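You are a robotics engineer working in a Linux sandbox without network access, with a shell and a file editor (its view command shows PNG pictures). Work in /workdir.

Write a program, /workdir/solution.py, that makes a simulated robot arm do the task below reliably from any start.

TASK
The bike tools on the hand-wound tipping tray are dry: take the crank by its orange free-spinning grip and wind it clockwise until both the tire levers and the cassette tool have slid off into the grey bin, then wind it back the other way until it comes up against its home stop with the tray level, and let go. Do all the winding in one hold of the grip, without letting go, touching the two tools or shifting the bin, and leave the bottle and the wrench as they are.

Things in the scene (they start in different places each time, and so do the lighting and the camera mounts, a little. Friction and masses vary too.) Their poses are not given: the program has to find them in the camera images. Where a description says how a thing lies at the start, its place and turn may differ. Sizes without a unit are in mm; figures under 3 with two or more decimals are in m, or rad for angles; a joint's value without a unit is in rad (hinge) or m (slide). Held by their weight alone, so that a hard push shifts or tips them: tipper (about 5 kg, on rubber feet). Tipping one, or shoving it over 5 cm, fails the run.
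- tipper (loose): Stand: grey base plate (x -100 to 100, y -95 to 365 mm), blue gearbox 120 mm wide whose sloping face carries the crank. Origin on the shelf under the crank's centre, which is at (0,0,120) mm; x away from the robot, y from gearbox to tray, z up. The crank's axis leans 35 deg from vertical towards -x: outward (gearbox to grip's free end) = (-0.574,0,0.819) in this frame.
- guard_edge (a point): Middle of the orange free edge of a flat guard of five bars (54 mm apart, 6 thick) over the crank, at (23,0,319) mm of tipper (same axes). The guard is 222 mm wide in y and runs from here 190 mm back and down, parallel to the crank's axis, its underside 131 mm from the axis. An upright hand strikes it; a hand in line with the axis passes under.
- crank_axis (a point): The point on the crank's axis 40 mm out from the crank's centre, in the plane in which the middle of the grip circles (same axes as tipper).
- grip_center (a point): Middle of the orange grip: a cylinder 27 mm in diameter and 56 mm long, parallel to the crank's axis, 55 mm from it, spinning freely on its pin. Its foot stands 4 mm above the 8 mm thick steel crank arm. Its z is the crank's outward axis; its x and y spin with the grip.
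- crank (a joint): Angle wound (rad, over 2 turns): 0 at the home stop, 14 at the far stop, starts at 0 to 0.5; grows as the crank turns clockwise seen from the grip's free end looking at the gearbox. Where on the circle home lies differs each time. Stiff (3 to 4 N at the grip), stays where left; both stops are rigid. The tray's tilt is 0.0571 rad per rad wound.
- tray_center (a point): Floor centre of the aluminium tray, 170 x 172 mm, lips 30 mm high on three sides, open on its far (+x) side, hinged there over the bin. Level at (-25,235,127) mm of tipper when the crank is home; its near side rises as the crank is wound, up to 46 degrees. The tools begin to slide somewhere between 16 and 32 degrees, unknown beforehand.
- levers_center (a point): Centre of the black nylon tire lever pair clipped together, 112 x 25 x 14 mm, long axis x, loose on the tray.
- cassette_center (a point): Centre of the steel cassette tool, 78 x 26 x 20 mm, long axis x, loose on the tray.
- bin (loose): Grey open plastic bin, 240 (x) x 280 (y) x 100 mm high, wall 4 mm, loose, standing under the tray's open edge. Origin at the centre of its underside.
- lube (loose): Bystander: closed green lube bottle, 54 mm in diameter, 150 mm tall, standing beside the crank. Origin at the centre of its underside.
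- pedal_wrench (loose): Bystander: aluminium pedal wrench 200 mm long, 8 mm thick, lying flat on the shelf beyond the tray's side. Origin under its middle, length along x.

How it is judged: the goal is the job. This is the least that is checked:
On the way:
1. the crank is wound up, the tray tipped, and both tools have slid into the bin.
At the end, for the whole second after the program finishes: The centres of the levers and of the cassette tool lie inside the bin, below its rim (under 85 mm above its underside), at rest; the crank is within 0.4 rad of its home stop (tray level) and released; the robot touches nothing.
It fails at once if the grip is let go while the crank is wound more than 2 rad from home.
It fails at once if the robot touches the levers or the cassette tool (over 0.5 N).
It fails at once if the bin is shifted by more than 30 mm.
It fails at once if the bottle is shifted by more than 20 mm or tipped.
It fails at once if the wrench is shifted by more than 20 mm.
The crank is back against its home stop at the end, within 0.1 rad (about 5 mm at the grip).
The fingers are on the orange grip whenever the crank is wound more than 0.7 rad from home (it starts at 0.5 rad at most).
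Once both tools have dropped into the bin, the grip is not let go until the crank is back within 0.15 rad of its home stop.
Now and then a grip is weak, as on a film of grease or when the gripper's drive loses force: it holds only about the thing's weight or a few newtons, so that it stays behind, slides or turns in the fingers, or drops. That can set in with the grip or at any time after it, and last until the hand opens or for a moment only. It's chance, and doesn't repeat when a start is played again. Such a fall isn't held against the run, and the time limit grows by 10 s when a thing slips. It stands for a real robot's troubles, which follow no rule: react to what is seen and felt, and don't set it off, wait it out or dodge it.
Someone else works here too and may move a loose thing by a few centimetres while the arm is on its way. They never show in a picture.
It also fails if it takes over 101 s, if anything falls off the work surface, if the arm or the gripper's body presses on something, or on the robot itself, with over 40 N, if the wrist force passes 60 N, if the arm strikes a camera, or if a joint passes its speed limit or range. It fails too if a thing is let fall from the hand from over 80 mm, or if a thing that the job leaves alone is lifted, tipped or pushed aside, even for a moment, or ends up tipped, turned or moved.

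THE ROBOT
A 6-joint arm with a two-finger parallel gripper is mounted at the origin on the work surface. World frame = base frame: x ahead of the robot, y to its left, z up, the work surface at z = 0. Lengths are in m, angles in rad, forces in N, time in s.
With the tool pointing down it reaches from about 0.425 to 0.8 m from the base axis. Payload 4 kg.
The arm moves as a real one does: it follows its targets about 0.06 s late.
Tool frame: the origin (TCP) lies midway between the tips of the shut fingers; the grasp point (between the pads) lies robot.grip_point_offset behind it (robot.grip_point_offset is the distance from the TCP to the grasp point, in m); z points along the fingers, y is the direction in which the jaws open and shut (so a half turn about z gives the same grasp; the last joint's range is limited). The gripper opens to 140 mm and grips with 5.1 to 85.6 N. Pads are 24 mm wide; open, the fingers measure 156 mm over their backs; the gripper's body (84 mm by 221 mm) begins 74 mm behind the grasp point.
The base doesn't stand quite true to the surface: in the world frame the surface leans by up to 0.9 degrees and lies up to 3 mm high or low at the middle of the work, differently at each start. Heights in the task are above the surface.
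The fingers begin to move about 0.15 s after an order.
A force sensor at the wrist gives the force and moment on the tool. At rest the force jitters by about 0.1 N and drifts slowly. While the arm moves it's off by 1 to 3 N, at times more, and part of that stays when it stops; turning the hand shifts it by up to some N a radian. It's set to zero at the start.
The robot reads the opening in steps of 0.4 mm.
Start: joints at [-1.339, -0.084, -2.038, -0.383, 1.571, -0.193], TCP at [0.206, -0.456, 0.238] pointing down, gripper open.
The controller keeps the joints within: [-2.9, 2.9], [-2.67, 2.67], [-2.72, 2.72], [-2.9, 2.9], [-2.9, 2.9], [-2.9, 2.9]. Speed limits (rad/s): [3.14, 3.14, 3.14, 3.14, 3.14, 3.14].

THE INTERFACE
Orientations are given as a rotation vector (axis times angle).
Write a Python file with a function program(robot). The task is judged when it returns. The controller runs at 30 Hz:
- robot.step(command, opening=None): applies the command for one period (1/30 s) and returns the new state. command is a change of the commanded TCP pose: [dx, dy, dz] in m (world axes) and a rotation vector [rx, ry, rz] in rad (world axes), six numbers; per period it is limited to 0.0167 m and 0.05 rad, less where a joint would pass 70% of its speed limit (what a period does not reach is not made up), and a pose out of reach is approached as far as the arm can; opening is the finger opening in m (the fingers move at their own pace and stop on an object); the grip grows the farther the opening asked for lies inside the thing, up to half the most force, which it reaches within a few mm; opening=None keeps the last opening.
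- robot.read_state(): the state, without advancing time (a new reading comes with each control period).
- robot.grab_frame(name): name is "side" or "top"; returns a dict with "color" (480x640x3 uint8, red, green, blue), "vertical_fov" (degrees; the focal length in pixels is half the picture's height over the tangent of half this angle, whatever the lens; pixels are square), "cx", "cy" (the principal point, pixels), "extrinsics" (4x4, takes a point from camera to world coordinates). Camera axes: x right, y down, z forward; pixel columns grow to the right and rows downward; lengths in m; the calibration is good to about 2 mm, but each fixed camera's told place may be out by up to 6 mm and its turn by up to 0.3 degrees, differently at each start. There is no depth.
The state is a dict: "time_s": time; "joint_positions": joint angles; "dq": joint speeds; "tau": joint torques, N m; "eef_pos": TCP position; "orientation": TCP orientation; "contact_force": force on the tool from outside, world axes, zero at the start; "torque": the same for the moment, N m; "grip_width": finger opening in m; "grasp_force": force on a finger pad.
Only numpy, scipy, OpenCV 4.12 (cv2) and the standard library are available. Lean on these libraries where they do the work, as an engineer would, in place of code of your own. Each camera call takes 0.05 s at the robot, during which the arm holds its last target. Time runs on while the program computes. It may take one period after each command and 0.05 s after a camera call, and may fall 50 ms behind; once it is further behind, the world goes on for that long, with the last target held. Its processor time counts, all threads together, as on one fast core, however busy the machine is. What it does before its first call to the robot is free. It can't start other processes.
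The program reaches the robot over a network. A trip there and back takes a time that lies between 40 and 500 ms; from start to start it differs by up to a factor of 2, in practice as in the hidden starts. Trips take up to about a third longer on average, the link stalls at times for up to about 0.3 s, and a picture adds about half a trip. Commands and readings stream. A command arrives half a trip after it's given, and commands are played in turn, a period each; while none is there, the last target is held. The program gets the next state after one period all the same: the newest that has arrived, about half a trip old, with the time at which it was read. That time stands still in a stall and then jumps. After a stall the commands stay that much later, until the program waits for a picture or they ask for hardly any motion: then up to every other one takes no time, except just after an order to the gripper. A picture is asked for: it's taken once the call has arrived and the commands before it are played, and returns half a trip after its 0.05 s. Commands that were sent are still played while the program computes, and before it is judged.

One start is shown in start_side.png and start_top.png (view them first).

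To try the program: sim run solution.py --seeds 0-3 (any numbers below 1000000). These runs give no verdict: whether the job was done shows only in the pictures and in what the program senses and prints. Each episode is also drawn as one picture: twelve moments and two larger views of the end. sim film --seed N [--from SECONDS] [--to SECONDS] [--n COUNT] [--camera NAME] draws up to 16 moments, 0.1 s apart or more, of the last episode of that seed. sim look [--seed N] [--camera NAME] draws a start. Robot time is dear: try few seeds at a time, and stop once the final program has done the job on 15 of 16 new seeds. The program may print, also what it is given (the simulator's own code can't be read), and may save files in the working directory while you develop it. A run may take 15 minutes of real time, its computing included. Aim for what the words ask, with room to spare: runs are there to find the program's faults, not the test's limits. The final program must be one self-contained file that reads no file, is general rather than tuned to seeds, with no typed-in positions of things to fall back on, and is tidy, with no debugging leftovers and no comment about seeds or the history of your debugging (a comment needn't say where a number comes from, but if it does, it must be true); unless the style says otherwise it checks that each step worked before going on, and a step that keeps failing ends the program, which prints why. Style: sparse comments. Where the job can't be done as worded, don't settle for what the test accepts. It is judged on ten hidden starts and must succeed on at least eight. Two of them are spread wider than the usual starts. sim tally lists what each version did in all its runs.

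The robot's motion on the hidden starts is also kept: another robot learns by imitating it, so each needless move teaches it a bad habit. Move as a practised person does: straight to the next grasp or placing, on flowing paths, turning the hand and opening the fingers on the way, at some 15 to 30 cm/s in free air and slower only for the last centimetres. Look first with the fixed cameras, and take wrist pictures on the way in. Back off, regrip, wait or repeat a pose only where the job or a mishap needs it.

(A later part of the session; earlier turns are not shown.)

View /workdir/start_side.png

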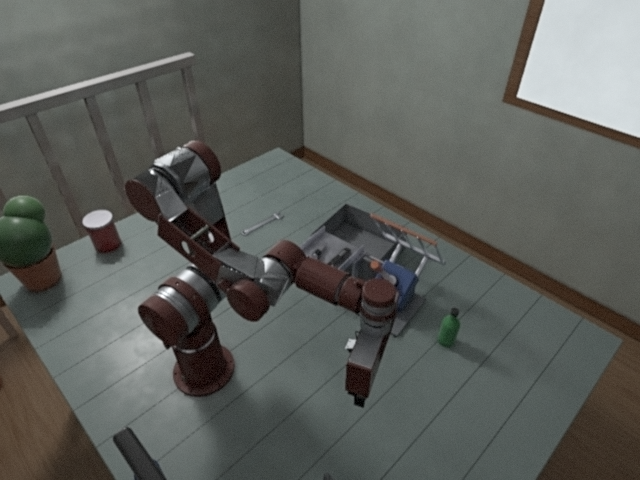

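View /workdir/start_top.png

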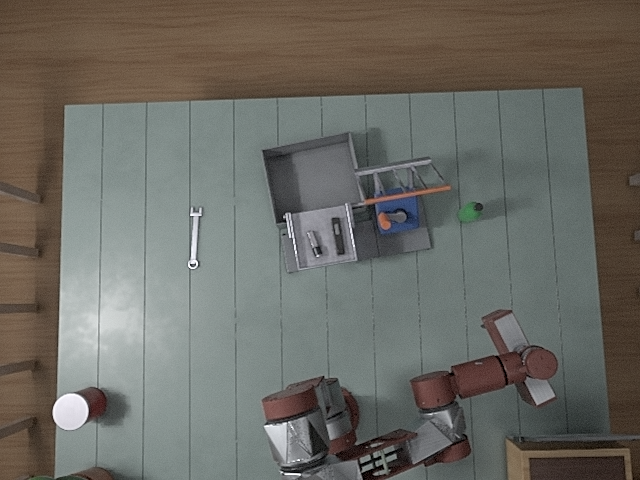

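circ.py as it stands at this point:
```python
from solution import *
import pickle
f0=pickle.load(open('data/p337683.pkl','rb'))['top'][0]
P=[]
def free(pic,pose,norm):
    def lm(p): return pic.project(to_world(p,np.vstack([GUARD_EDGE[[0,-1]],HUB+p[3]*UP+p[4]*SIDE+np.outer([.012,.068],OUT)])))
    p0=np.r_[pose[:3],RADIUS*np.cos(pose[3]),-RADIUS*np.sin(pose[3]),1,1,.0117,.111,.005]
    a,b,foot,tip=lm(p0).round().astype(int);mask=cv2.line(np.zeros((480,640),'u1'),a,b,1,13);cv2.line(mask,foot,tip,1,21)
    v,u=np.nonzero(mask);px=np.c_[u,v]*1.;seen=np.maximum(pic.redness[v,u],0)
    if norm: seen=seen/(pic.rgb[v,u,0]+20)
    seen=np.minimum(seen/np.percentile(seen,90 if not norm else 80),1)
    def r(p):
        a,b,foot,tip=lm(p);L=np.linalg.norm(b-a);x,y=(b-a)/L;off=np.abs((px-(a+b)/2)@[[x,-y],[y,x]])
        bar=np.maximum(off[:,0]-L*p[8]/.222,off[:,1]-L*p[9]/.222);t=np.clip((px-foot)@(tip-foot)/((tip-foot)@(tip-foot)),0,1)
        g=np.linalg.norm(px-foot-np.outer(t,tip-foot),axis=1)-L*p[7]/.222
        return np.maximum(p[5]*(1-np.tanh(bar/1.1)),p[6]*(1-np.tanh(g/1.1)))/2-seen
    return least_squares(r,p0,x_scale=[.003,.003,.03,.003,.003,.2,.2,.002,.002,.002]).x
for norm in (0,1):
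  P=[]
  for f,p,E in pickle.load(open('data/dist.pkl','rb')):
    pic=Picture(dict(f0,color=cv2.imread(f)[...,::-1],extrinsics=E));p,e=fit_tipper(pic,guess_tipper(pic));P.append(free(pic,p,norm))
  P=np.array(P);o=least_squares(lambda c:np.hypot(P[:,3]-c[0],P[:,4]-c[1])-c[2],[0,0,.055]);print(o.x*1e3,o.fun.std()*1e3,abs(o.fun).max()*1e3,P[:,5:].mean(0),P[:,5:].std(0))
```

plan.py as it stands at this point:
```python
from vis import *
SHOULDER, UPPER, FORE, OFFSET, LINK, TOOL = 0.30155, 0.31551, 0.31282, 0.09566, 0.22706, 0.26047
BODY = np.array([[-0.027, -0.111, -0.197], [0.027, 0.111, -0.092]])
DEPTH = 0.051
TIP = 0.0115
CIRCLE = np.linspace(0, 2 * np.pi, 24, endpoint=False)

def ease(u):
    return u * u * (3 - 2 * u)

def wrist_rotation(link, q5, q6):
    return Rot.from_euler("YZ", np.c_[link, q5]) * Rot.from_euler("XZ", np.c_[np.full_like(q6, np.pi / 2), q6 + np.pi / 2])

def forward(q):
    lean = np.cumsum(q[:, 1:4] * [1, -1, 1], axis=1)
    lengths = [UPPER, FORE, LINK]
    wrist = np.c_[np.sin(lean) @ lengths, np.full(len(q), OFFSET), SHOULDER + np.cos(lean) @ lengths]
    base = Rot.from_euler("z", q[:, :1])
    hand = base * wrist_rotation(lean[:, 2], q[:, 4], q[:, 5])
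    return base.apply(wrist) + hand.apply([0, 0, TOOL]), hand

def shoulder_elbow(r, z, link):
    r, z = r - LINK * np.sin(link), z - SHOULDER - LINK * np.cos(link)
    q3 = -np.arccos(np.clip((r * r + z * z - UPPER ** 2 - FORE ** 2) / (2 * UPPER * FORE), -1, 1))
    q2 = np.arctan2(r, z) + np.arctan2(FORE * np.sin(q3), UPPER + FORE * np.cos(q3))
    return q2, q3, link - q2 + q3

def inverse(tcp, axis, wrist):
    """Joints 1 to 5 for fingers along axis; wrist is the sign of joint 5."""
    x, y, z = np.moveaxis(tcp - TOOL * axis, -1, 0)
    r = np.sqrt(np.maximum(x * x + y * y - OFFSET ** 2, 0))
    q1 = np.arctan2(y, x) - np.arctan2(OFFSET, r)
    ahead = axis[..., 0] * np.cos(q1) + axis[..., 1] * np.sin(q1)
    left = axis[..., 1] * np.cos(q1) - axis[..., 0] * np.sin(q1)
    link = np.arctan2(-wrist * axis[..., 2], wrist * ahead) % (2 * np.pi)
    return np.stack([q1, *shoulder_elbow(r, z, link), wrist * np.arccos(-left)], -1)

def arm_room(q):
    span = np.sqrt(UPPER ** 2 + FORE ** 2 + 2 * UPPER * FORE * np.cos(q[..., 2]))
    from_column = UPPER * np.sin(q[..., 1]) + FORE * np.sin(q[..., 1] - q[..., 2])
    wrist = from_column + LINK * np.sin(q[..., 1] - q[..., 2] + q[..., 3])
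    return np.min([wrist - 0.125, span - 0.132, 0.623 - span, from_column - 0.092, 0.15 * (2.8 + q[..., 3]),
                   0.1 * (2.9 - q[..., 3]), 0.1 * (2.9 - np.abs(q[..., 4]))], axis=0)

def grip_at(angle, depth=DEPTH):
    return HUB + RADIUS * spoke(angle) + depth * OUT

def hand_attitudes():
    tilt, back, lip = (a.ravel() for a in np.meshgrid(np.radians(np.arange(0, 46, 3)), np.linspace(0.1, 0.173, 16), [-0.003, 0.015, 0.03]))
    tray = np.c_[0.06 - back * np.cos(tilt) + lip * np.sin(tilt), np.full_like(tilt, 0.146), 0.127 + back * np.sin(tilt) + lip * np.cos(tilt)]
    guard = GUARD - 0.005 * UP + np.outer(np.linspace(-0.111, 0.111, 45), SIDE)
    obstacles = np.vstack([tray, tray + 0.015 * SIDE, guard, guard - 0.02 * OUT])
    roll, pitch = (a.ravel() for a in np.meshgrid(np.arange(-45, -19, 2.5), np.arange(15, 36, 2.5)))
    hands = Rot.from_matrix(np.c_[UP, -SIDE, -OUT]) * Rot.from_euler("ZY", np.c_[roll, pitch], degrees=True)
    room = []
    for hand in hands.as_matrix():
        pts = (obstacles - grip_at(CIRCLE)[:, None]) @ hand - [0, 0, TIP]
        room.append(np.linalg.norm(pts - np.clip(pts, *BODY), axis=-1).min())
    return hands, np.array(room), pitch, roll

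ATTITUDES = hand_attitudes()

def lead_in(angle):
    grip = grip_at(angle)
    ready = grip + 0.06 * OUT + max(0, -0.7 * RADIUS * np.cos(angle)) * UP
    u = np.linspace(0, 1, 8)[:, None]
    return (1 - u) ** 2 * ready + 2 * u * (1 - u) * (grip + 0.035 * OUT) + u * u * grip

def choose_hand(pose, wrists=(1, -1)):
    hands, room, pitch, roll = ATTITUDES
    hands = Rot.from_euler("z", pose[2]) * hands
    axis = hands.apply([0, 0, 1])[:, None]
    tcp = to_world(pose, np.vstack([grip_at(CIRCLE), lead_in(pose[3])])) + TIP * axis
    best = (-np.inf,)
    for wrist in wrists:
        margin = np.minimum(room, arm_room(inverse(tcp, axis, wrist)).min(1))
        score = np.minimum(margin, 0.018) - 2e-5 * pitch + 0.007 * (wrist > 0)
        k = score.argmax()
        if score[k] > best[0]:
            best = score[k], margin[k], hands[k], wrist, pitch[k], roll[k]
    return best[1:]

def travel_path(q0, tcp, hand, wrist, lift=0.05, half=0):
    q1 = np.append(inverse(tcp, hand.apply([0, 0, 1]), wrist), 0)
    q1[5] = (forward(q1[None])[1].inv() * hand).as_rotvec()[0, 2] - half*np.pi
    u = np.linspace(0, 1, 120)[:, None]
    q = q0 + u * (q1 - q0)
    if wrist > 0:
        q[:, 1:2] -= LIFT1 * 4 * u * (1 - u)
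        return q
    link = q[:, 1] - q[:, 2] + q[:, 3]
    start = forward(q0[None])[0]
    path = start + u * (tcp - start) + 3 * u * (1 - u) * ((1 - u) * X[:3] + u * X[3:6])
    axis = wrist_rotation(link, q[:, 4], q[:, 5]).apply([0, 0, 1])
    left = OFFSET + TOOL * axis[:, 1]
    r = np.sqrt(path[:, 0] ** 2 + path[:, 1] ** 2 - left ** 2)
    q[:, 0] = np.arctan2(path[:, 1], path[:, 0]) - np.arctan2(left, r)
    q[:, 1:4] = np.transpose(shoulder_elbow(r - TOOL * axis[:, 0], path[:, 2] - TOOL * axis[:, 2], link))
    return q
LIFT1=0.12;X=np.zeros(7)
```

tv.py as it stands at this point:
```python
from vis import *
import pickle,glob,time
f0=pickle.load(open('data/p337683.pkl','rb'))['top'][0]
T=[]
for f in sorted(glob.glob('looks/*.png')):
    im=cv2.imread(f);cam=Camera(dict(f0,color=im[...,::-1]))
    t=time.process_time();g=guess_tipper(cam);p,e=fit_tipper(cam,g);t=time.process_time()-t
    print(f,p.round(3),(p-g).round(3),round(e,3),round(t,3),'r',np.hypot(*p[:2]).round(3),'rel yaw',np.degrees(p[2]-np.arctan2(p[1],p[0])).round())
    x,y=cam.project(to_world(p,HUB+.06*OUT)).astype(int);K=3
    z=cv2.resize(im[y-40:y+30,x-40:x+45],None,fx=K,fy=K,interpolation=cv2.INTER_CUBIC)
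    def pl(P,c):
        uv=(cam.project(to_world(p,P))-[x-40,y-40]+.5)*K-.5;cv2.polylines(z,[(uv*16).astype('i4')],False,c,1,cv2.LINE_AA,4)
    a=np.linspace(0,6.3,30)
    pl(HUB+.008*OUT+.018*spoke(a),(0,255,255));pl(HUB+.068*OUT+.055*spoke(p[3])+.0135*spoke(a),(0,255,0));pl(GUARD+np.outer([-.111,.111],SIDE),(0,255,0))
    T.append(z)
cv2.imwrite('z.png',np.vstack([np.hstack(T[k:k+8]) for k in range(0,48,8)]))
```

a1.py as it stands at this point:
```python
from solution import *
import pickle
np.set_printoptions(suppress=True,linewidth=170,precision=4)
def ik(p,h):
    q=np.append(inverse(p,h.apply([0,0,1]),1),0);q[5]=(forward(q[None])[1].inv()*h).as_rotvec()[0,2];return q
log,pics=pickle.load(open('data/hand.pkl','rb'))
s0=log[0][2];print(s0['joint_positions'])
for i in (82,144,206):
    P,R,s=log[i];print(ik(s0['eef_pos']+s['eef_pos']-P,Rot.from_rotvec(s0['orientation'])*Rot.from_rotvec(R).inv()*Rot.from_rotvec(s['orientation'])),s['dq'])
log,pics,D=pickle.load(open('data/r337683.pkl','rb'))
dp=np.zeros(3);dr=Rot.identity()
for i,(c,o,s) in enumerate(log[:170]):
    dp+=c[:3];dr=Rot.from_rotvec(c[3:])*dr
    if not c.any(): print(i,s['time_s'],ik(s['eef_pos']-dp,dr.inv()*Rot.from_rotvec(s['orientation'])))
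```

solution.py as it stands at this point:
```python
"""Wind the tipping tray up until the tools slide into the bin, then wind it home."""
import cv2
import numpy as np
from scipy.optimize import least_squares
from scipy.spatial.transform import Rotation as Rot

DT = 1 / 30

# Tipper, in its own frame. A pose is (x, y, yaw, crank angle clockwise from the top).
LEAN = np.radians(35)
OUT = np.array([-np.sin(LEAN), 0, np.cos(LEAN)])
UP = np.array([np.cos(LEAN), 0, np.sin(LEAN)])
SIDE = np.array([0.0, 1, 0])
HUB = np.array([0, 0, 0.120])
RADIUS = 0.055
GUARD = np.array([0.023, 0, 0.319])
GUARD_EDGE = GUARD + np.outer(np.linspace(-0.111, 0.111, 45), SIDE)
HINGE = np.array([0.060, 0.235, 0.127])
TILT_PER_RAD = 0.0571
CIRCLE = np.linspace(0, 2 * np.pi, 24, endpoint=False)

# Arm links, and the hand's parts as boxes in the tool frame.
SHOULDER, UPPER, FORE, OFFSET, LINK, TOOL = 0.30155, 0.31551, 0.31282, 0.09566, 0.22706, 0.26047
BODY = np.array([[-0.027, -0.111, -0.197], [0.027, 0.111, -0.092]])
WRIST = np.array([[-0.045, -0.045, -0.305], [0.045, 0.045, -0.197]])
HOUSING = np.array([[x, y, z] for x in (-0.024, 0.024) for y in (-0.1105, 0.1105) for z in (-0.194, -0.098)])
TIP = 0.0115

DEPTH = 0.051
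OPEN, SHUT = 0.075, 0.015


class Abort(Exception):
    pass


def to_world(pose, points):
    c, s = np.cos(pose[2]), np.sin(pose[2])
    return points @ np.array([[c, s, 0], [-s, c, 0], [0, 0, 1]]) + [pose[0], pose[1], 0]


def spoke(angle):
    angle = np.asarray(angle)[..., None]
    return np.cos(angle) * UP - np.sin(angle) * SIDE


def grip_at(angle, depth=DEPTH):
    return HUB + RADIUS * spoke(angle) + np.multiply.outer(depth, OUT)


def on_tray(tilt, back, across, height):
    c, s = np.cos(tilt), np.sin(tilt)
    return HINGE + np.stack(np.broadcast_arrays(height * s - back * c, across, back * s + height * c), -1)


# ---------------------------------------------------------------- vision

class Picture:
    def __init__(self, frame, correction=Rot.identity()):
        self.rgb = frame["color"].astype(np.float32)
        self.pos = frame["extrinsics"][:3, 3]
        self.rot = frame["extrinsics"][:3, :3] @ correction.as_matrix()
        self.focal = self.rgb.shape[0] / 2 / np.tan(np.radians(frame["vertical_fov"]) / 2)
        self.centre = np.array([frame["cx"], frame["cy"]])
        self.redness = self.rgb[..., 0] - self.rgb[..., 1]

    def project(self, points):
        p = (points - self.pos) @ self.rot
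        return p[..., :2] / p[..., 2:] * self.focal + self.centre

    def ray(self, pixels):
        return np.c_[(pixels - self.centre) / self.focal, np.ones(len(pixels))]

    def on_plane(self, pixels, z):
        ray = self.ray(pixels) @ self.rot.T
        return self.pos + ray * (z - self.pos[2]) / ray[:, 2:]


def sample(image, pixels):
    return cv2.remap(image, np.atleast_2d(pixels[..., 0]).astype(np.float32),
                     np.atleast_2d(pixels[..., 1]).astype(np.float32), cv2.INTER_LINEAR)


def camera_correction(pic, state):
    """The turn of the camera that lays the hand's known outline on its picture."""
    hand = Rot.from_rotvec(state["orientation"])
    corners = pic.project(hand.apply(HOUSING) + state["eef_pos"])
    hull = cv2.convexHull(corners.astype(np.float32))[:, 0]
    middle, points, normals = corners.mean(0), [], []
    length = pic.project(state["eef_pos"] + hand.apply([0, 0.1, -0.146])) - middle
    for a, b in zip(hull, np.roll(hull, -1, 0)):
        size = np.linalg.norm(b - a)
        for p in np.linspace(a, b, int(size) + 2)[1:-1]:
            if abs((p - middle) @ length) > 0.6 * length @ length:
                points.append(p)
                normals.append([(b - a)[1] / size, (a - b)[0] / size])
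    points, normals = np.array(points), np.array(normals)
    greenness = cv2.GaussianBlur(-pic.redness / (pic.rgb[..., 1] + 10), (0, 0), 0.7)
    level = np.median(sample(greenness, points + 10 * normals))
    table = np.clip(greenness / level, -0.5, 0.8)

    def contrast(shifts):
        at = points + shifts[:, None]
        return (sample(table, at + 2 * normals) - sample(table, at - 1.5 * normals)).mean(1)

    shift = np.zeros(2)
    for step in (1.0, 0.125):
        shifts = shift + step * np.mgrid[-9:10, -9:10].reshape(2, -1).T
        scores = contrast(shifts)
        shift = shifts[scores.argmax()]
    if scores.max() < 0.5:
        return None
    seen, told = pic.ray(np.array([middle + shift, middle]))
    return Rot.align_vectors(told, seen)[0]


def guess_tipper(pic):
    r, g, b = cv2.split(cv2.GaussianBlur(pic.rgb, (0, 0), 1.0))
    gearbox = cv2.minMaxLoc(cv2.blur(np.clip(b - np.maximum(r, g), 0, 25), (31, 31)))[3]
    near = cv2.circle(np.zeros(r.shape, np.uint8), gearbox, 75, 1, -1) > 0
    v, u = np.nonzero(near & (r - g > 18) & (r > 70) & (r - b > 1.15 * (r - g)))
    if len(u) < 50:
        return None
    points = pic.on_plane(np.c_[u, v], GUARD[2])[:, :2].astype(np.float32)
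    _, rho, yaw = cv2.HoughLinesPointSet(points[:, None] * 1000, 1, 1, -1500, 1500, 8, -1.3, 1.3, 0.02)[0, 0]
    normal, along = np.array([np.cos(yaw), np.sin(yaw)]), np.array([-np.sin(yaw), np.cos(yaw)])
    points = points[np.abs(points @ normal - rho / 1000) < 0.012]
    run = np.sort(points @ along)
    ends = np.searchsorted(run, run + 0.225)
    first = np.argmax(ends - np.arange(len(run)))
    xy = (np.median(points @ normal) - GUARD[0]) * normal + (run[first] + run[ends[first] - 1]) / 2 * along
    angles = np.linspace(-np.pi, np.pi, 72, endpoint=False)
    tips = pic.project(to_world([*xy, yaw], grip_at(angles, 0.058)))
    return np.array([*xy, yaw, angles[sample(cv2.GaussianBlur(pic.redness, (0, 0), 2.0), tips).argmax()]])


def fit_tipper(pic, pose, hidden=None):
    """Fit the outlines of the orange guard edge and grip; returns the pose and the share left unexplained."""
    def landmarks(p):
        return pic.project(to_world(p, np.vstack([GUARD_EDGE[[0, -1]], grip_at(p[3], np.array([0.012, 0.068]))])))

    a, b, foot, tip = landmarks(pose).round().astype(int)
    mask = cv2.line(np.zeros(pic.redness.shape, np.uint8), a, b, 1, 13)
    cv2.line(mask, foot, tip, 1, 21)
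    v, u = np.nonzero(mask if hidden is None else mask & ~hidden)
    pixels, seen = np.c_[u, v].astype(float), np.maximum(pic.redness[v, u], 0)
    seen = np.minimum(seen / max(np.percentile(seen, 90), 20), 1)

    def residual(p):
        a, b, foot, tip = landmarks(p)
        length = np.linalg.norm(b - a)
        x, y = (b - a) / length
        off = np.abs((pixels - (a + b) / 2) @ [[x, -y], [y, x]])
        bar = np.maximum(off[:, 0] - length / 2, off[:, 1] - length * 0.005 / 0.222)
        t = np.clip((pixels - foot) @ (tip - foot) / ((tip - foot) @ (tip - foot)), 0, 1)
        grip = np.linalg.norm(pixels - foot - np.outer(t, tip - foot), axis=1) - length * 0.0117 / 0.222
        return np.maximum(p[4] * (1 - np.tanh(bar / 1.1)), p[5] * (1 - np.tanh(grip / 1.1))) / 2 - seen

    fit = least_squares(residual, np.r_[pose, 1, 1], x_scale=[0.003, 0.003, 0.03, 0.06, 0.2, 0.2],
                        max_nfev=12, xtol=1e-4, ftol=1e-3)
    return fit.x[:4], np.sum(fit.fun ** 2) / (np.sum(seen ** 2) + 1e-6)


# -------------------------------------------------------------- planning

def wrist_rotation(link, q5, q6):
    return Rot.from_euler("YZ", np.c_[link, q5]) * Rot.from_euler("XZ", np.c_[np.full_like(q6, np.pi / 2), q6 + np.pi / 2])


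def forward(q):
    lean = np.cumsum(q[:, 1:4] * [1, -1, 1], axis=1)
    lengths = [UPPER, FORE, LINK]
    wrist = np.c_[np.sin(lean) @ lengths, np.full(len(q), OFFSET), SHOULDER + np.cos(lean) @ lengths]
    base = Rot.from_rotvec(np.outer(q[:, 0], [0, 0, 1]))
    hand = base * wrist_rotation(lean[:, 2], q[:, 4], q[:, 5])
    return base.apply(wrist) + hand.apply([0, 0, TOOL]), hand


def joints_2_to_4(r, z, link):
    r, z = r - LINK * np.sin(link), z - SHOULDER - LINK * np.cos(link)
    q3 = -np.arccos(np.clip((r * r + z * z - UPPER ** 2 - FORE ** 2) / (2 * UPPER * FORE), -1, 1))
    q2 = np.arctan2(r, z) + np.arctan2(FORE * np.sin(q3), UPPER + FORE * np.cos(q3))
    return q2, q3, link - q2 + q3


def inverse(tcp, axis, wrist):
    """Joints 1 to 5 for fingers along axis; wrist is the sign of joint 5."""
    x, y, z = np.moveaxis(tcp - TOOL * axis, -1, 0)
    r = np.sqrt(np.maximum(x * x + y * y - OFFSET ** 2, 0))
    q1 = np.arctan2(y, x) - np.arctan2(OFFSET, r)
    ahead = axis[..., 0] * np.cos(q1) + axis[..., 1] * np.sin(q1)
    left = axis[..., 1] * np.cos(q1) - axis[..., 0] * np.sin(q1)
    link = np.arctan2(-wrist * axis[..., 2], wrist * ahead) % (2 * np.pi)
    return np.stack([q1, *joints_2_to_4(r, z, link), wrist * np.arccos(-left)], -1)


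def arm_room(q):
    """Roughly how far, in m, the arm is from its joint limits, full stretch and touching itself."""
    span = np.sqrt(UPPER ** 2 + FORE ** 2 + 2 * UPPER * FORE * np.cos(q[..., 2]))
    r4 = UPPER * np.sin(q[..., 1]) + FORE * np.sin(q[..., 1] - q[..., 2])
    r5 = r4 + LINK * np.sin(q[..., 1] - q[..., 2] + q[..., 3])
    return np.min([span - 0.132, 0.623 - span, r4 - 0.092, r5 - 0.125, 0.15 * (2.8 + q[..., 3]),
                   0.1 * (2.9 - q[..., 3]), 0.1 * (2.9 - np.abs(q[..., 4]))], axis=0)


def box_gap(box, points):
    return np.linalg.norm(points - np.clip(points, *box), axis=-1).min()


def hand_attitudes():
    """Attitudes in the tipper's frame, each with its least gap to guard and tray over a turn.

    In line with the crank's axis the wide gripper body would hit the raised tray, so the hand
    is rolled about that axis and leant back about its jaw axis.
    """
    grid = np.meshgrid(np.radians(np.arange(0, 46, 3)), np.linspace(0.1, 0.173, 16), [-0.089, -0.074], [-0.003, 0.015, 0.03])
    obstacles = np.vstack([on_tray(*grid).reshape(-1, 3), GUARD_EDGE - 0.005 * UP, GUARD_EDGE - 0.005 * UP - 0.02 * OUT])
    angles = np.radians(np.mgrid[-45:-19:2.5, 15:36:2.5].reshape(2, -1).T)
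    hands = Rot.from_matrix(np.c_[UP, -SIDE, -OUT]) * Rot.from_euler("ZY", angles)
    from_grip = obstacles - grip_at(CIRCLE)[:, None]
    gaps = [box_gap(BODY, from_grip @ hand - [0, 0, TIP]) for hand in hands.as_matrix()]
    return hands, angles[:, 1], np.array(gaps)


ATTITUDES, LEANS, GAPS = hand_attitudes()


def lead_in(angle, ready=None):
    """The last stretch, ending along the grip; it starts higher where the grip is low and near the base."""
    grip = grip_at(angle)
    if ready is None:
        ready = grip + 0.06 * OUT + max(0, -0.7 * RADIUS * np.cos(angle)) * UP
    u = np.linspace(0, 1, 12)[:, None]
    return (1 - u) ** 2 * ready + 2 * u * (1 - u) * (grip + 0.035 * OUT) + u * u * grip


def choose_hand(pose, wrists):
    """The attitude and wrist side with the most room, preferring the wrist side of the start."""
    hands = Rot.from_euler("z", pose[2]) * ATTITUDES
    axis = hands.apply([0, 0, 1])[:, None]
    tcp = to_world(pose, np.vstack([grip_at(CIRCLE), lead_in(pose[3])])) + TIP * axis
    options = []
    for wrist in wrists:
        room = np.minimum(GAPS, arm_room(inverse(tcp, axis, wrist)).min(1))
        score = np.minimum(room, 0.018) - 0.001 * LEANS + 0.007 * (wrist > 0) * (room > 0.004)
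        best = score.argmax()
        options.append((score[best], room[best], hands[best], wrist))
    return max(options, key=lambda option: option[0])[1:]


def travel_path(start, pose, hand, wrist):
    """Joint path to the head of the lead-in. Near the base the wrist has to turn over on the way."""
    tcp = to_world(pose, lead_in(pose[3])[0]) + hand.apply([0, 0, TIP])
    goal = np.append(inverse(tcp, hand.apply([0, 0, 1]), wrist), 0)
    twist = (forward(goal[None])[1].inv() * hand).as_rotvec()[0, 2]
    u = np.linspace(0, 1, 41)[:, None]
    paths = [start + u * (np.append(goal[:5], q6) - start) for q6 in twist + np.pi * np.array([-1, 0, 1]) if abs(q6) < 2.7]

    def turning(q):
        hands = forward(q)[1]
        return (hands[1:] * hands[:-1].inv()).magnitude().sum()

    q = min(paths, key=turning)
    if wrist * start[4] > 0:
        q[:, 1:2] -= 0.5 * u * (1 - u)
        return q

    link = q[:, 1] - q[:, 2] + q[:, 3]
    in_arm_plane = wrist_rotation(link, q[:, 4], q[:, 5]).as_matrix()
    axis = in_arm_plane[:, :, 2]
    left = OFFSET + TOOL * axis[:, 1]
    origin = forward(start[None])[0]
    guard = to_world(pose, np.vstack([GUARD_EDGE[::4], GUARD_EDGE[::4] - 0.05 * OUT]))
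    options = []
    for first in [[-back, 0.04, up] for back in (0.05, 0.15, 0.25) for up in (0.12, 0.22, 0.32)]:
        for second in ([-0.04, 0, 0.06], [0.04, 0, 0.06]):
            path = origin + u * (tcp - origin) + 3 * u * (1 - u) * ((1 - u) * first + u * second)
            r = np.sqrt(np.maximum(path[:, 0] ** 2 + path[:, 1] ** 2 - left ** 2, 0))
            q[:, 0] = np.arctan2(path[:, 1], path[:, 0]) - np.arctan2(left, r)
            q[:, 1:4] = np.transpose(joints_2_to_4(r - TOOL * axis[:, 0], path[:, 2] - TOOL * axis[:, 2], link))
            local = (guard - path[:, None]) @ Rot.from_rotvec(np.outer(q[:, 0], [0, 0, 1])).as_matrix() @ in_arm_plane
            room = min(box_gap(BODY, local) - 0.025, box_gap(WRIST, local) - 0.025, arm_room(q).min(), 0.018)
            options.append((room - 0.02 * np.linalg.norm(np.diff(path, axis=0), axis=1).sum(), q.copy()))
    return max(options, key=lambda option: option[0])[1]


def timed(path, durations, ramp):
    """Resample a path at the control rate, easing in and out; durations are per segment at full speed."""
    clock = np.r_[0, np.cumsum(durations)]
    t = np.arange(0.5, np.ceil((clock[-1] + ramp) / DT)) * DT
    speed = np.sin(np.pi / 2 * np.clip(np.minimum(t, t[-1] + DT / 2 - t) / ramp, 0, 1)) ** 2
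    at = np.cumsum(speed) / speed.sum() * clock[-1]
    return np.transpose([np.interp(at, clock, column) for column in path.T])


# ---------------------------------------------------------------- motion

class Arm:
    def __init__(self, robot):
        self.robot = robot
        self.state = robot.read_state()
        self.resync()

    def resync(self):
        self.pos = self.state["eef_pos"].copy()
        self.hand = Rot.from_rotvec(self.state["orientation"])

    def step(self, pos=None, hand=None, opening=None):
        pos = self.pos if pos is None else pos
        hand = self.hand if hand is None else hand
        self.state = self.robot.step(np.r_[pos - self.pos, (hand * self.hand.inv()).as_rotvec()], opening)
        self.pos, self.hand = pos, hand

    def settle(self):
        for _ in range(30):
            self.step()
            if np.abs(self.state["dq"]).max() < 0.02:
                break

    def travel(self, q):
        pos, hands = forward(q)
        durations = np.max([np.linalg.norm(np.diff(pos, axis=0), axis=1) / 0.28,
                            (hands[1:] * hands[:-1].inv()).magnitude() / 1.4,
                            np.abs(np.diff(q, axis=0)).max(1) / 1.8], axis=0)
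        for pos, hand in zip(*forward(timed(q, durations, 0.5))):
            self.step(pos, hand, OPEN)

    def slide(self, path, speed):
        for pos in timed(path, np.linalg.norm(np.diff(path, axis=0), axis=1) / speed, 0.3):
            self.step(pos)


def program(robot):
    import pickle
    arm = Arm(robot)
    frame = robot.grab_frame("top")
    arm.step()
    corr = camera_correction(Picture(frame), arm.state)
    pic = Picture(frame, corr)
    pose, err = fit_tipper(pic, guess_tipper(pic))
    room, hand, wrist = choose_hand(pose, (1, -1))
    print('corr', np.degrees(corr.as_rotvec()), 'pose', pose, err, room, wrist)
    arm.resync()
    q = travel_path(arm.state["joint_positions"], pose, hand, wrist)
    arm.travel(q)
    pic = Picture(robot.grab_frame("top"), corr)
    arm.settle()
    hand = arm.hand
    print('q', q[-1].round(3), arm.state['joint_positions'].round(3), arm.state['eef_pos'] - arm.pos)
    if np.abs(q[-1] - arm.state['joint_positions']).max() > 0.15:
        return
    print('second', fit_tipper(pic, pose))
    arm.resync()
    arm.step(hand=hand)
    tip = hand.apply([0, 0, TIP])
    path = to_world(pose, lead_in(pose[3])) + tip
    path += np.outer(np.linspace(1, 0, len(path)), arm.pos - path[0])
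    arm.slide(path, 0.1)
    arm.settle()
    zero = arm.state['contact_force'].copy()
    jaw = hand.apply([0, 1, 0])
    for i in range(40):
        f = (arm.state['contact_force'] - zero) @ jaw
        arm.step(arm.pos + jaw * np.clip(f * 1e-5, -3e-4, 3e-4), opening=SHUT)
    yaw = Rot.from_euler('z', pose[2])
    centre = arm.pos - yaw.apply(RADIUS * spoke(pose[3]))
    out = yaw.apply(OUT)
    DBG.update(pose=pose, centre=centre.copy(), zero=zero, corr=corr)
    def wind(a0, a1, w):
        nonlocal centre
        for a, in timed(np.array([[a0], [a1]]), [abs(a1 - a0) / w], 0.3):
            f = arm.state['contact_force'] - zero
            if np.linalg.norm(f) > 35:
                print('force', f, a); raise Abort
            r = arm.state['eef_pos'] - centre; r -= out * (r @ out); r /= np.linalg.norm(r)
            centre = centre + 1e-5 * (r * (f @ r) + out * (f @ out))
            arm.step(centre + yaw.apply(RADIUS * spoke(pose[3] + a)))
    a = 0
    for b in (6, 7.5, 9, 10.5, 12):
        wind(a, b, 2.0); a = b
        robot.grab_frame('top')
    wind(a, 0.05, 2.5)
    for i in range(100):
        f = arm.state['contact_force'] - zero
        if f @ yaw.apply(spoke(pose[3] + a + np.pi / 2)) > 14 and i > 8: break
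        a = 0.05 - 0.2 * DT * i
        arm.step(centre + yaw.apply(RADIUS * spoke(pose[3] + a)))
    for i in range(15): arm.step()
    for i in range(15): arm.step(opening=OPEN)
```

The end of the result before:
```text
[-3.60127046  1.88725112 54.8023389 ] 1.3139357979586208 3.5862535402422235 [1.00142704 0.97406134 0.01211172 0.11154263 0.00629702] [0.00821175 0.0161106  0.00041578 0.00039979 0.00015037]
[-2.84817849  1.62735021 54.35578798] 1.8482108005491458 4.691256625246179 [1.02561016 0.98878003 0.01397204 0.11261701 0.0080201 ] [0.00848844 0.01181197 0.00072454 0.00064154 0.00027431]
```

```bash
cd /workdir; sed -i 's/for norm in (0,1)/for norm in (0,)/' circ.py; cat >> circ.py <<'E'
D=pickle.load(open('data/dist.pkl','rb'))
ray=np.array([Rot.from_euler('z',-p[2]).apply(to_world(p,GUARD)-E[:3,3]) for (f,_,E),p in zip(D,P)])
def r(c,use):
    d=np.array([c[0],c[1],c[2]*use]);sh=d-ray/ray[:,2:]*d[2]     # apparent shift of the bar in its plane
    sh=sh*1.1;sh=sh-ray*(sh@OUT/(ray@OUT))[:,None]
    return np.hypot(P[:,3]+sh@UP,P[:,4]+sh[:,1])-c[3]
for use in (0,1):
    o=least_squares(r,[0,0,0,.055],args=(use,));print(o.x*1e3,o.fun.std()*1e3,np.sqrt(np.diag(np.linalg.pinv(o.jac.T@o.jac)))*o.fun.std()*1e3)
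E
python circ.py
```

```text
[-3.60127046  1.88725112 54.8023389 ] 1.3139357979586208 3.5862535402422235 [1.00142704 0.97406134 0.01211172 0.11154263 0.00629702] [0.00821175 0.0161106  0.00041578 0.00039979 0.00015037]
[ 2.98372414e+00 -1.92995260e+00 -3.24082527e-03  5.47687405e+01] 1.3198883745137469 [0.22725478 0.24844638 0.         0.19573799]
[ 2.61713666 -1.67055958  2.27171993 54.80966215] 1.31375061528524 [0.59213814 0.46124401 3.39465234 0.20431928]
```

```bash
cd /workdir; cat > ctl.py <<'E'
from solution import *
import pickle
np.set_printoptions(suppress=True,linewidth=170,precision=3)
QN=np.array([-1.3385,-0.0837,-2.0378,-0.3833,1.5708,-0.1925])
def err(q,p,h):
    x,H=forward(np.atleast_2d(q));return np.c_[p-x,(h*H.inv()).as_rotvec()]
def sim(cmds,lam,it,q=QN,w=1.,keep=False):
    Q=[];W=np.r_[1,1,1,w,w,w]
    for c in cmds:
        x,H=forward(q[None]);p=x[0]+c[:3];h=Rot.from_rotvec(c[3:])*H[0];n=q.copy()
        for k in range(it):
            E=err(n+np.vstack([np.zeros(6),1e-6*np.eye(6)]),p,h)*W;J=-(E[1:]-E[0]).T/1e-6
            if np.linalg.norm(E[0])<1e-5: break
            n=n+J.T@np.linalg.solve(J@J.T+lam**2*np.eye(6),E[0])
        d=n-q;q=q+d*min(1,.7*3.14/30/max(abs(d).max(),1e-9));Q.append(q)
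    return np.array(Q)
if __name__=='__main__':
  log,_,_=pickle.load(open('data/r334546.pkl','rb'));C=[l[0] for l in log];M=np.array([l[2]['joint_positions'] for l in log]);print(M[-1],M[[57,66,75,84]][:,4])
  for lam in (.001,.003,.01,.02,.05):
    for it in (1,2,3,5,10,30):
        Q=sim(C,lam,it);e=min((np.sqrt(np.mean((Q[:100]-M[d:100+d])**2)),d) for d in range(2,9))
        print(lam,it,np.round(e,3),Q[-1],Q[:,4].min().round(3))
E
python ctl.py
```

```text
[-0.411 -0.26  -2.292 -0.656  1.281 -0.748] [0.056 0.022 0.027 0.12 ]
0.001 1 [0.075 7.   ] [-0.496 -0.472 -2.308 -0.42   1.271 -0.81 ] 0.044
0.001 2 [0.078 5.   ] [-0.489 -0.023 -2.075 -0.605  1.311 -0.815] 0.048
0.001 3 [0.09 5.  ] [-0.491 -0.    -2.    -0.556  1.331 -0.824] 0.048
0.001 5 [0.093 5.   ] [-0.491  0.01  -1.992 -0.559  1.332 -0.824] 0.048
0.001 10 [0.093 5.   ] [-0.491  0.01  -1.992 -0.559  1.332 -0.824] 0.048
0.001 30 [0.093 5.   ] [-0.491  0.01  -1.992 -0.559  1.332 -0.824] 0.048
0.003 1 [0.074 7.   ] [-0.494 -0.474 -2.315 -0.433  1.289 -0.814] 0.042
0.003 2 [0.074 5.   ] [-0.484 -0.034 -2.077 -0.601  1.307 -0.81 ] 0.044
0.003 3 [0.09 5.  ] [-0.49   0.002 -2.    -0.56   1.329 -0.823] 0.047
0.003 5 [0.093 5.   ] [-0.49   0.009 -1.992 -0.558  1.332 -0.824] 0.048
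0.003 10 [0.093 5.   ] [-0.491  0.01  -1.992 -0.559  1.332 -0.824] 0.048
0.003 30 [0.093 5.   ] [-0.491  0.01  -1.992 -0.559  1.332 -0.824] 0.048
0.01 1 [0.154 4.   ] [-0.162 -0.452 -2.653 -1.098  1.364 -0.588] -0.007
0.01 2 [0.933 2.   ] [-0.162  1.18  -0.267  3.03  -0.498  2.697] -0.498
0.01 3 [0.031 5.   ] [-0.448 -0.168 -2.192 -0.614  1.282 -0.776] 0.027
0.01 5 [0.069 5.   ] [-0.478 -0.06  -2.061 -0.569  1.315 -0.809] 0.039
0.01 10 [0.087 5.   ] [-0.488 -0.01  -2.007 -0.556  1.328 -0.821] 0.046
0.01 30 [0.093 5.   ] [-0.49   0.009 -1.993 -0.558  1.332 -0.824] 0.048
0.02 1 [1.023 2.   ] [-0.569  0.438 -1.212  2.344 -2.013  2.312] -2.013
0.02 2 [1.006 2.   ] [-0.663  0.373 -1.348  2.172 -2.118  2.284] -2.118
0.02 3 [1.021 2.   ] [-0.663  0.478 -1.183  2.343 -2.074  2.221] -2.074
0.02 5 [1.08 2.  ] [-0.531  0.942 -0.323  3.026 -1.606  2.222] -1.606
0.02 10 [0.021 5.   ] [-0.436 -0.199 -2.219 -0.623  1.283 -0.766] 0.022
0.02 30 [0.083 5.   ] [-0.487 -0.021 -2.016 -0.556  1.327 -0.82 ] 0.045
0.05 1 [0.972 2.   ] [-0.411  0.264 -1.541  1.958 -1.947  2.504] -1.947
0.05 2 [0.995 2.   ] [-0.63   0.308 -1.449  2.059 -2.109  2.346] -2.109
0.05 3 [0.999 2.   ] [-0.65   0.315 -1.438  2.071 -2.127  2.331] -2.127
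0.05 5 [1. 2.] [-0.658  0.317 -1.436  2.074 -2.135  2.325] -2.135
0.05 10 [1.006 2.   ] [-0.668  0.358 -1.375  2.143 -2.13   2.291] -2.13
0.05 30 [1.071 2.   ] [-0.615  0.777 -0.664  2.794 -1.844  2.153] -1.844
```

```bash
cd /workdir; cat > ctl2.py <<'E'
from ctl import *
rng=np.random.default_rng(1)
D=[r[1] for r in pickle.load(open('data/dist.pkl','rb'))]
F=[(p,c) for p in D for c in [choose_hand(p,(1,-1))] if c[2]<0]
class Fake:
    def __init__(s): s.C=[]
    def read_state(s): x,h=forward(QN[None]);return dict(eef_pos=x[0],orientation=h[0].as_rotvec())
    def step(s,c,o=None): s.C.append(c);return s.read_state()
for sig in (0,.0005,.001,.002,.004):
  for lam,it in ((.02,10),(.01,4)):
    R=[]
    for p,(r,h,w) in F[::2]:
        f=Fake();q=travel_path(QN,p,h,w);Arm(f).travel(q);Q=sim(f.C,lam,it,QN+rng.normal(0,sig,6));R.append(abs(Q[-1]-q[-1]).max())
    print(sig,lam,np.round(R,3))
E
OMP_NUM_THREADS=1 python ctl2.py
```

```text
0 0.02 [0.    0.002 0.001 0.001 0.001 0.001 0.001 0.001 0.001 0.001 0.001 0.001]
0 0.01 [0.    0.001 0.    0.    0.    0.    0.    0.    0.    0.    0.    0.   ]
0.0005 0.02 [0.001 0.002 0.002 0.002 0.001 0.001 0.004 0.002 0.022 0.002 0.002 0.001]
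0.0005 0.01 [0.001 0.003 0.001 0.004 0.016 0.002 0.001 0.003 0.003 0.033 0.002 0.001]
0.001 0.02 [0.008 0.003 0.002 0.001 0.004 0.005 0.003 0.022 0.125 0.002 0.003 0.005]
0.001 0.01 [0.026 0.026 0.002 0.003 0.001 0.002 0.053 0.055 0.103 0.03  0.001 0.004]
0.002 0.02 [0.009 0.186 0.008 0.003 0.016 0.039 0.07  0.004 0.038 0.033 0.005 0.11 ]
0.002 0.01 [0.175 0.845 0.046 0.437 0.017 0.005 0.095 0.032 0.181 0.029 0.007 0.008]
0.004 0.02 [0.054 0.401 1.207 0.019 0.49  0.012 0.01  0.007 0.437 0.674 0.113 0.032]
0.004 0.01 [0.016 0.008 4.205 0.025 0.449 0.802 0.183 0.074 0.016 4.263 0.09  0.042]
```

```bash
cd /workdir; python - <<'E'
s=open('solution.py').read()
s=s.replace("""HINGE = np""","""ORANGE_BAR = GUARD_EDGE[[0, -1]] + [0.003, -0.0019, 0]  # as it appears from above
HINGE = np""")
s=s.replace("""TIP = 0.0115

DEPTH = 0.051
OPEN, SHUT = 0.075, 0.015
""","""TIP = 0.0115
START_JOINTS = np.array([-1.3385, -0.0837, -2.0378, -0.3833, 1.5708, -0.1925])

DEPTH = 0.051
OPEN, SHUT = 0.075, 0.015
WIND_SPEED, WIND_ACCEL, HOMING_SPEED = 2.4, 7.0, 0.45
LOOK_AT = (7.5, 9.0, 10.5, 12.0, 13.2)
MAX_FORCE = 35.0
TRIES = 3
""")
s=s.replace("""class Abort(Exception):
    pass
""","""class Abort(Exception):
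    pass


class Slipped(Exception):
    pass
""")
s=s.replace("""        self.redness = self.rgb[..., 0] - self.rgb[..., 1]
""","""        self.redness = self.rgb[..., 0] - self.rgb[..., 1]
        self.hidden = np.zeros(self.redness.shape, np.uint8)
""")
s=s.replace("""

def sample(image""","""
    def hide_arm(self, q):
        (tcp,), (hand,) = forward(q[None])
        cv2.fillConvexPoly(self.hidden, cv2.convexHull(self.project(tcp + hand.apply(HOUSING * [1.3, 1.06, 1])).astype(np.int32)), 1)
        lean = np.cumsum(q[1:4] * [1, -1, 1])
        base = Rot.from_euler("z", q[0])
        links = np.c_[np.sin(lean), np.zeros(3), np.cos(lean)] * [[UPPER], [FORE], [LINK]]
        elbow, joint4, wrist = base.apply(np.cumsum(links, axis=0) + [0, 0, SHOULDER])
        left = base.apply([0, OFFSET, 0])
        for a, b, radius in ((elbow, elbow + 1.3 * left, 0.07), (elbow, joint4, 0.055), (joint4 - 0.2 * left, joint4 + left, 0.055),
                             (joint4 + left, wrist + left, 0.045), (tcp - hand.apply([0, 0, 0.16]), tcp - hand.apply([0, 0, 0.28]), 0.045)):
            width = 2 * radius * self.focal / (self.pos[2] - max(a[2], b[2]))
            cv2.line(self.hidden, *self.project(np.array([a, b])).astype(int), 1, int(width))


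def sample(image""",1)
a=s.index("def guess_tipper"); b=s.index("# -------------------------------------------------------------- planning")
s=s[:a]+'''def guess_tipper(pic, known):
    """Search round the blue gearbox, or round the last known pose, for the orange guard edge and grip."""
    if known is None:
        blue = np.clip(pic.rgb[..., 2] - np.maximum(pic.rgb[..., 0], pic.rgb[..., 1]), 0, 25)
        peak = cv2.minMaxLoc(cv2.blur(blue, (31, 31)))[3]
        middle, yaws = pic.on_plane(np.array([peak]), HUB[2])[0], np.arange(-1.2, 1.2, 0.04)
    else:
        middle, yaws = known, known[2] + np.arange(-0.4, 0.41, 0.04)
    orange = cv2.GaussianBlur(np.clip(pic.redness, 0, 60), (0, 0), 1.0)
    orange[pic.hidden > 0] = 15
    cell = 0.004
    x, y = np.mgrid[-20:21, -48:49] * cell
    grid = np.stack([x, y, np.zeros_like(x)], -1)
    options = []
    for yaw in yaws:
        frame = [middle[0], middle[1], yaw]
        seen = sample(orange, pic.project(to_world(frame, grid + ORANGE_BAR.mean(0))))
        _, score, _, (j, i) = cv2.minMaxLoc(cv2.blur(seen, (55, 1), borderType=cv2.BORDER_CONSTANT))
        options.append((score, *to_world(frame, grid[i, j])[:2], yaw))
    pose = max(options)[1:]
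    angles = np.linspace(-np.pi, np.pi, 72, endpoint=False)
    tips = pic.project(to_world(pose, grip_at(angles, 0.058)))
    return np.array([*pose, angles[sample(cv2.GaussianBlur(orange, (0, 0), 2.0), tips).argmax()]])


def fit_tipper(pic, guess):
    """Fit the outlines of the guard edge and the grip; returns the pose and the share of orange left unexplained."""
    def landmarks(p):
        # The surface's lean shifts the high guard against the crank by p[4:6].
        return pic.project(to_world(p, np.vstack([ORANGE_BAR + [p[4], p[5], 0], grip_at(p[3], np.array([0.012, 0.068]))])))

    start = np.r_[guess, 0, 0, 1, 1]
    a, b, foot, tip = landmarks(start).round().astype(int)
    mask = cv2.line(np.zeros_like(pic.hidden), a, b, 1, 13)
    cv2.line(mask, foot, tip, 1, 21)
    v, u = np.nonzero(mask > pic.hidden)
    pixels, seen = np.c_[u, v].astype(float), np.maximum(pic.redness[v, u], 0)
    if np.sum(seen > 20) < 100:
        return guess, 1.0
    seen = np.minimum(seen / np.percentile(seen, 90), 1)

    def residual(p):
        a, b, foot, tip = landmarks(p)
        length = np.linalg.norm(b - a)
        x, y = (b - a) / length
        off = np.abs((pixels - (a + b) / 2) @ [[x, -y], [y, x]])
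        bar = np.maximum(off[:, 0] - length / 2, off[:, 1] - length * 0.0063 / 0.222)
        t = np.clip((pixels - foot) @ (tip - foot) / ((tip - foot) @ (tip - foot)), 0, 1)
        grip = np.linalg.norm(pixels - foot - np.outer(t, tip - foot), axis=1) - length * 0.0121 / 0.222
        model = np.maximum(p[6] * (1 - np.tanh(bar / 1.1)), p[7] * (1 - np.tanh(grip / 1.1))) / 2
        return np.r_[model - seen, (p[3:] - start[3:]) * [1, 250, 250, 3, 3]]

    fit = least_squares(residual, start, x_scale=[0.003, 0.003, 0.03, 0.06, 0.003, 0.003, 0.2, 0.2], max_nfev=10, ftol=1e-2)
    return fit.x[:4], np.sum(fit.fun ** 2) / np.sum(seen ** 2)


def dark_area_on_tray(pic, pose, wound):
    """Area in m^2 of the small dark patches on the tray's floor, and the share of the floor in view."""
    cell = 0.003
    back, across = np.mgrid[0.009:0.150:cell, -0.072:0.073:cell]
    pixels = pic.project(to_world(pose, on_tray(TILT_PER_RAD * wound, back, across, 0.006)))
    floor = sample(cv2.GaussianBlur(pic.rgb.mean(2), (0, 0), 0.7), pixels)
    in_view = sample(pic.hidden, pixels) == 0
    floor[~in_view] = np.median(floor)
    surround = cv2.morphologyEx(floor, cv2.MORPH_CLOSE, np.ones((17, 17), np.uint8))
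    return np.sum(floor < 0.55 * surround) * cell ** 2, in_view.mean()


'''+s[b:]
s=s.replace("def lead_in(angle, ready=None):","def lead_in(angle):").replace("""    if ready is None:
        ready =""","    ready =")
a=s.index("class Arm:")
s=s[:a]+'''class Arm:
    def __init__(self, robot):
        self.robot = robot
        self.state = robot.read_state()
        self.zero = np.zeros(3)
        self.pos, self.hand = self.state["eef_pos"], Rot.from_rotvec(self.state["orientation"])

    @property
    def force(self):
        return self.state["contact_force"] - self.zero

    @property
    def holding(self):
        return 0.023 < self.state["grip_width"] < 0.033

    def step(self, pos=None, hand=None, opening=None):
        pos = self.pos if pos is None else pos
        hand = self.hand if hand is None else hand
        self.state = self.robot.step(np.r_[pos - self.pos, (hand * self.hand.inv()).as_rotvec()], opening)
        self.pos, self.hand = pos, hand
        if np.linalg.norm(self.force) > MAX_FORCE:
            raise Abort("the hand is pressing on something")

    def wait(self, done, seconds, opening=None):
        for _ in range(int(seconds / DT)):
            self.step(opening=opening)
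            if done():
                return True
        return False

    def take_bearings(self):
        """Once at rest in free air, take the measured pose as the target and the force as zero."""
        self.wait(lambda: np.abs(self.state["dq"]).max() < 0.03, 1.0)
        self.pos, self.hand = self.state["eef_pos"], Rot.from_rotvec(self.state["orientation"])
        self.zero = self.state["contact_force"]

    def travel(self, q):
        pos, hands = forward(q)
        self.pos, self.hand = pos[0], hands[0]
        durations = np.max([np.linalg.norm(np.diff(pos, axis=0), axis=1) / 0.28,
                            (hands[1:] * hands[:-1].inv()).magnitude() / 1.4,
                            np.abs(np.diff(q, axis=0)).max(1) / 1.8], axis=0)
        for pos, hand in zip(*forward(timed(q, durations, 0.45))):
            self.step(pos, hand, OPEN)
            if np.abs(q - self.state["joint_positions"]).max(1).min() > 0.4:
                raise Abort("the arm left its planned path")

    def slide(self, path, hand, speed):
        """Follow a path, blending in from the present pose over its first two thirds."""
        blend = np.minimum(np.linspace(0, 1.5, len(path)), 1)[:, None]
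        path = path + (1 - blend) * (self.pos - path[0])
        first, turn = self.hand, (hand * self.hand.inv()).as_rotvec()
        durations = np.maximum(np.linalg.norm(np.diff(path, axis=0), axis=1) / speed, np.diff(blend[:, 0]) * np.linalg.norm(turn) / 0.6)
        for row in timed(np.c_[path, blend], durations, 0.3):
            self.step(row[:3], Rot.from_rotvec(row[3] * turn) * first)


class Job:
    """Crank angles here run on without wrapping, from self.first where the crank was found."""

    def __init__(self, robot):
        self.robot, self.arm = robot, Arm(robot)
        self.pose = None
        self.emptied = False

    def picture(self):
        frame = self.robot.grab_frame("top")
        self.arm.step()
        if self.pose is None:
            self.correction = camera_correction(Picture(frame), self.arm.state)
        pic = Picture(frame, self.correction)
        pic.hide_arm(self.arm.state["joint_positions"])
        return pic

    def locate(self, crank_moved):
        for _ in range(TRIES):
            pic = self.picture()
            guess = guess_tipper(pic, self.pose)
            if self.pose is not None:
                guess[3] = self.pose[3] + crank_moved * wrap(guess[3] - self.pose[3])
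            pose, misfit = fit_tipper(pic, guess)
            DBG.setdefault('fits', []).append((pose, misfit))
            print('fit', pose.round(4), round(misfit, 3))
            if misfit < 0.15:
                self.pose = pose
                return
        raise Abort("the tipper's guard and grip were not found")

    def approach(self):
        self.locate(crank_moved=True)
        self.first = self.pose[3]
        room, hand, self.wrist = choose_hand(self.pose, (1, -1))
        print('room', round(room, 4), self.wrist, np.degrees(self.correction.as_rotvec()).round(2))
        if room < 0:
            raise Abort("the crank's circle is out of reach")
        # At the start the joints sag a little from their targets, and turning the wrist over needs the exact ones.
        q = self.arm.state["joint_positions"]
        self.arm.travel(travel_path(START_JOINTS if np.abs(q - START_JOINTS).max() < 0.02 else q, self.pose, hand, self.wrist))

    def grasp(self, crank_moved):
        arm = self.arm
        for _ in range(TRIES):
            self.locate(crank_moved)
            p, h = arm.pos, arm.hand
            arm.take_bearings()
            print('bearing', (1e3 * (arm.pos - p)).round(1), round((arm.hand * h.inv()).magnitude(), 4))
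            room, hand, _ = choose_hand(self.pose, (self.wrist,))
            if room < 0:
                raise Abort("the crank's circle is out of reach")
            hand = min(hand, hand * Rot.from_euler("z", np.pi), key=lambda h: (h * arm.hand.inv()).magnitude())
            arm.slide(to_world(self.pose, lead_in(self.pose[3])) + hand.apply([0, 0, TIP]), hand, 0.12)
            arm.wait(lambda: arm.state["grasp_force"] > 25 or arm.state["grip_width"] < 0.023, 1.2, SHUT)
            if arm.holding:
                self.turn = Rot.from_euler("z", self.pose[2])
                self.target = self.angle = self.pose[3]
                self.centre = arm.pos - self.turn.apply(RADIUS * spoke(self.angle))
                DBG.setdefault('pose', self.pose.copy()); DBG.setdefault('centre', self.centre.copy()); DBG.setdefault('zero', arm.zero); DBG['corr'] = self.correction
                return
            self.let_go()
            crank_moved = True
        raise Abort("the fingers keep missing the grip")

    def let_go(self):
        arm = self.arm
        for pos in np.linspace(arm.pos, arm.state["eef_pos"], 5)[1:]:
            arm.step(pos, opening=OPEN)
        if not arm.wait(lambda: arm.state["grip_width"] > 0.04, 2.0):
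            raise Abort("the fingers do not open")
        path = to_world(self.pose, lead_in(self.pose[3])[::-1]) + arm.hand.apply([0, 0, TIP])
        arm.slide(path, arm.hand, 0.15)

    def turn_by(self, change):
        """One period of winding. The crank forces the hand onto its circle, so the measured path corrects the centre."""
        arm = self.arm
        self.target += change
        arm.step(self.centre + self.turn.apply(RADIUS * spoke(self.target)))
        offset = self.turn.apply(arm.state["eef_pos"] - self.centre, inverse=True)
        self.angle += wrap(np.arctan2(-offset @ SIDE, offset @ UP) - self.angle)
        self.pose[3] = self.angle
        if not arm.holding:
            raise Slipped
        self.centre += self.turn.apply(0.12 * (offset - RADIUS * spoke(self.angle)))

    def wind_to(self, goal, end_speed=0.0):
        sense, speed = np.sign(goal - self.target), 0.0
        while (left := sense * (goal - self.target)) > 1e-6:
            speed = min(speed + WIND_ACCEL * DT, WIND_SPEED, np.sqrt(end_speed ** 2 + 1.6 * WIND_ACCEL * left))
            self.turn_by(sense * min(speed * DT, left))

    def empty_tray(self):
        for wound in LOOK_AT:
            if self.first + wound < self.target:
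                continue
            self.wind_to(self.first + wound)
            dark, in_view = dark_area_on_tray(self.picture(), self.pose, wound + 0.25)
            print('tray', wound, round(dark * 1e6), round(in_view, 2))
            if dark < 1e-4 and in_view > 0.75:
                return True
        return False

    def wind_home(self):
        if self.target > self.first + 0.05:
            self.wind_to(self.first + 0.05, HOMING_SPEED)
        pressed = 0
        for _ in range(int(5 / DT)):
            # The target leads the crank by a bounded angle, which bounds the force on the stop.
            lead = min(self.angle, self.first) - self.target
            self.turn_by(-np.clip(0.13 - lead, 0, HOMING_SPEED * DT))
            push = self.arm.force @ self.turn.apply(spoke(self.angle + np.pi / 2))
            pressed = pressed + 1 if push > 8 and self.angle < self.first + 0.12 else 0
            if pressed >= 3:
                print('home', round(self.angle - self.first, 3), round(push, 1))
                return
            if self.angle < self.first - 0.75:
                raise Slipped
        raise Abort("the home stop was not felt")

    def run(self):
        self.approach()
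        wound_up = False
        for attempt in range(TRIES):
            self.grasp(crank_moved=attempt > 0)
            try:
                if not wound_up:
                    self.emptied, wound_up = self.empty_tray(), True
                self.wind_home()
                break
            except Slipped:
                print("The grip slipped in the fingers; taking it again.", self.angle - self.first, self.arm.state['time_s'])
            finally:
                self.let_go()
        else:
            raise Abort("the grip keeps slipping")
        if not self.emptied:
            raise Abort("the tray did not look empty even at full tilt")


def program(robot):
    try:
        Job(robot).run()
        print("Done: tray emptied, crank home.")
    except Abort as reason:
        print(f"Stopped: {reason}.")
'''
s=s.replace('''def to_world(''','''def wrap(angle):
    return (angle + np.pi) % (2 * np.pi) - np.pi


def to_world(''',1)
s=s.replace("""    if scores.max() < 0.5:
        return None
""","""    if scores.max() < 0.5:
        return Rot.identity()
""")
open('solution.py','w').write(s)
E
cat > tv.py <<'E'
from solution import *
import pickle,time
f0=pickle.load(open('data/p337683.pkl','rb'))['top'][0];R=[]
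for f,p0,E in pickle.load(open('data/dist.pkl','rb')):
    pic=Picture(dict(f0,color=cv2.imread(f)[...,::-1],extrinsics=E));pic.hide_arm(START_JOINTS);t=time.process_time();g=guess_tipper(pic,None);t1=time.process_time();p,e=fit_tipper(pic,g)
    R.append(np.r_[p[:3]-p0[:3],wrap(p[3]-p0[3]),np.abs(p-g),e,t1-t,time.process_time()-t1])
np.set_printoptions(suppress=True,linewidth=170,precision=4);print(np.percentile(R,[0,50,100],axis=0))
log,pics,D=pickle.load(open('data/r337683.pkl','rb'))
for (i,n,f),w in zip(pics[1:],(0,6,7.5,9,10.5,12)):
    pic=Picture(f,D['corr']);pic.hide_arm(log[i][2]['joint_positions']);print(dark_area_on_tray(pic,D['pose'],w+.25),fit_tipper(pic,guess_tipper(pic,D['pose'])))
X=np.array([l[2]['eef_pos'] for l in log if 6.2<l[2]['time_s']<19.3]);F=np.array([l[2]['contact_force'] for l in log if 6.2<l[2]['time_s']<19.3])
c=X.mean(0);B=np.linalg.svd(X-c)[2];Y=(X-c)@B.T;o=least_squares(lambda p:np.hypot(Y[:,0]-p[0],Y[:,1]-p[1])-p[2],[0,0,.05]);rh=(Y[:,:2]-o.x[:2])/o.x[2];fr=((F@B.T)[:,:2]*rh).sum(1)
print(o.x,o.fun.std(),Y[:,2].std(),np.polyfit(fr,o.fun,1),B[2],Rot.from_euler('z',D['pose'][2]).apply(OUT))
E
OMP_NUM_THREADS=1 python tv.py
```

```text
[[-0.0042 -0.0017 -0.0008 -0.0702  0.      0.      0.0009  0.0016  0.0099  0.024   0.011 ]
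 [-0.003   0.0012  0.0003 -0.0104  0.0009  0.0009  0.0095  0.0384  0.0167  0.025   0.0151]
 [-0.0009  0.0045  0.0016  0.0918  0.004   0.0031  0.0261  0.2261  0.0259  0.045   0.024 ]]
(np.float64(0.00261), np.float64(1.0)) (array([ 0.6141,  0.0002,  0.5112, -1.277 ]), np.float64(0.018413179156076112))
(np.float64(0.0028350000000000003), np.float64(1.0)) (array([ 0.6136,  0.0028,  0.5111, -1.7166]), np.float64(0.011323565356684296))
(np.float64(0.0), np.float64(1.0)) (array([ 0.6123,  0.0022,  0.5107, -0.1129]), np.float64(0.015313165478810831))
(np.float64(0.0), np.float64(1.0)) (array([0.6137, 0.0026, 0.5101, 1.3782]), np.float64(0.011350015932644708))
(np.float64(6.3e-05), np.float64(1.0)) (array([0.6135, 0.003 , 0.5106, 2.8363]), np.float64(0.023409986707422004))
(np.float64(6.3e-05), np.float64(1.0)) (array([ 0.6129,  0.0037,  0.5107, -2.0394]), np.float64(0.011677309365258383))
[0.0003 0.0022 0.055 ] 0.00037062430383978033 0.0004631244888528959 [-0.0001 -0.    ] [-0.4942 -0.278   0.8237] [-0.5003 -0.2806  0.8192]
```

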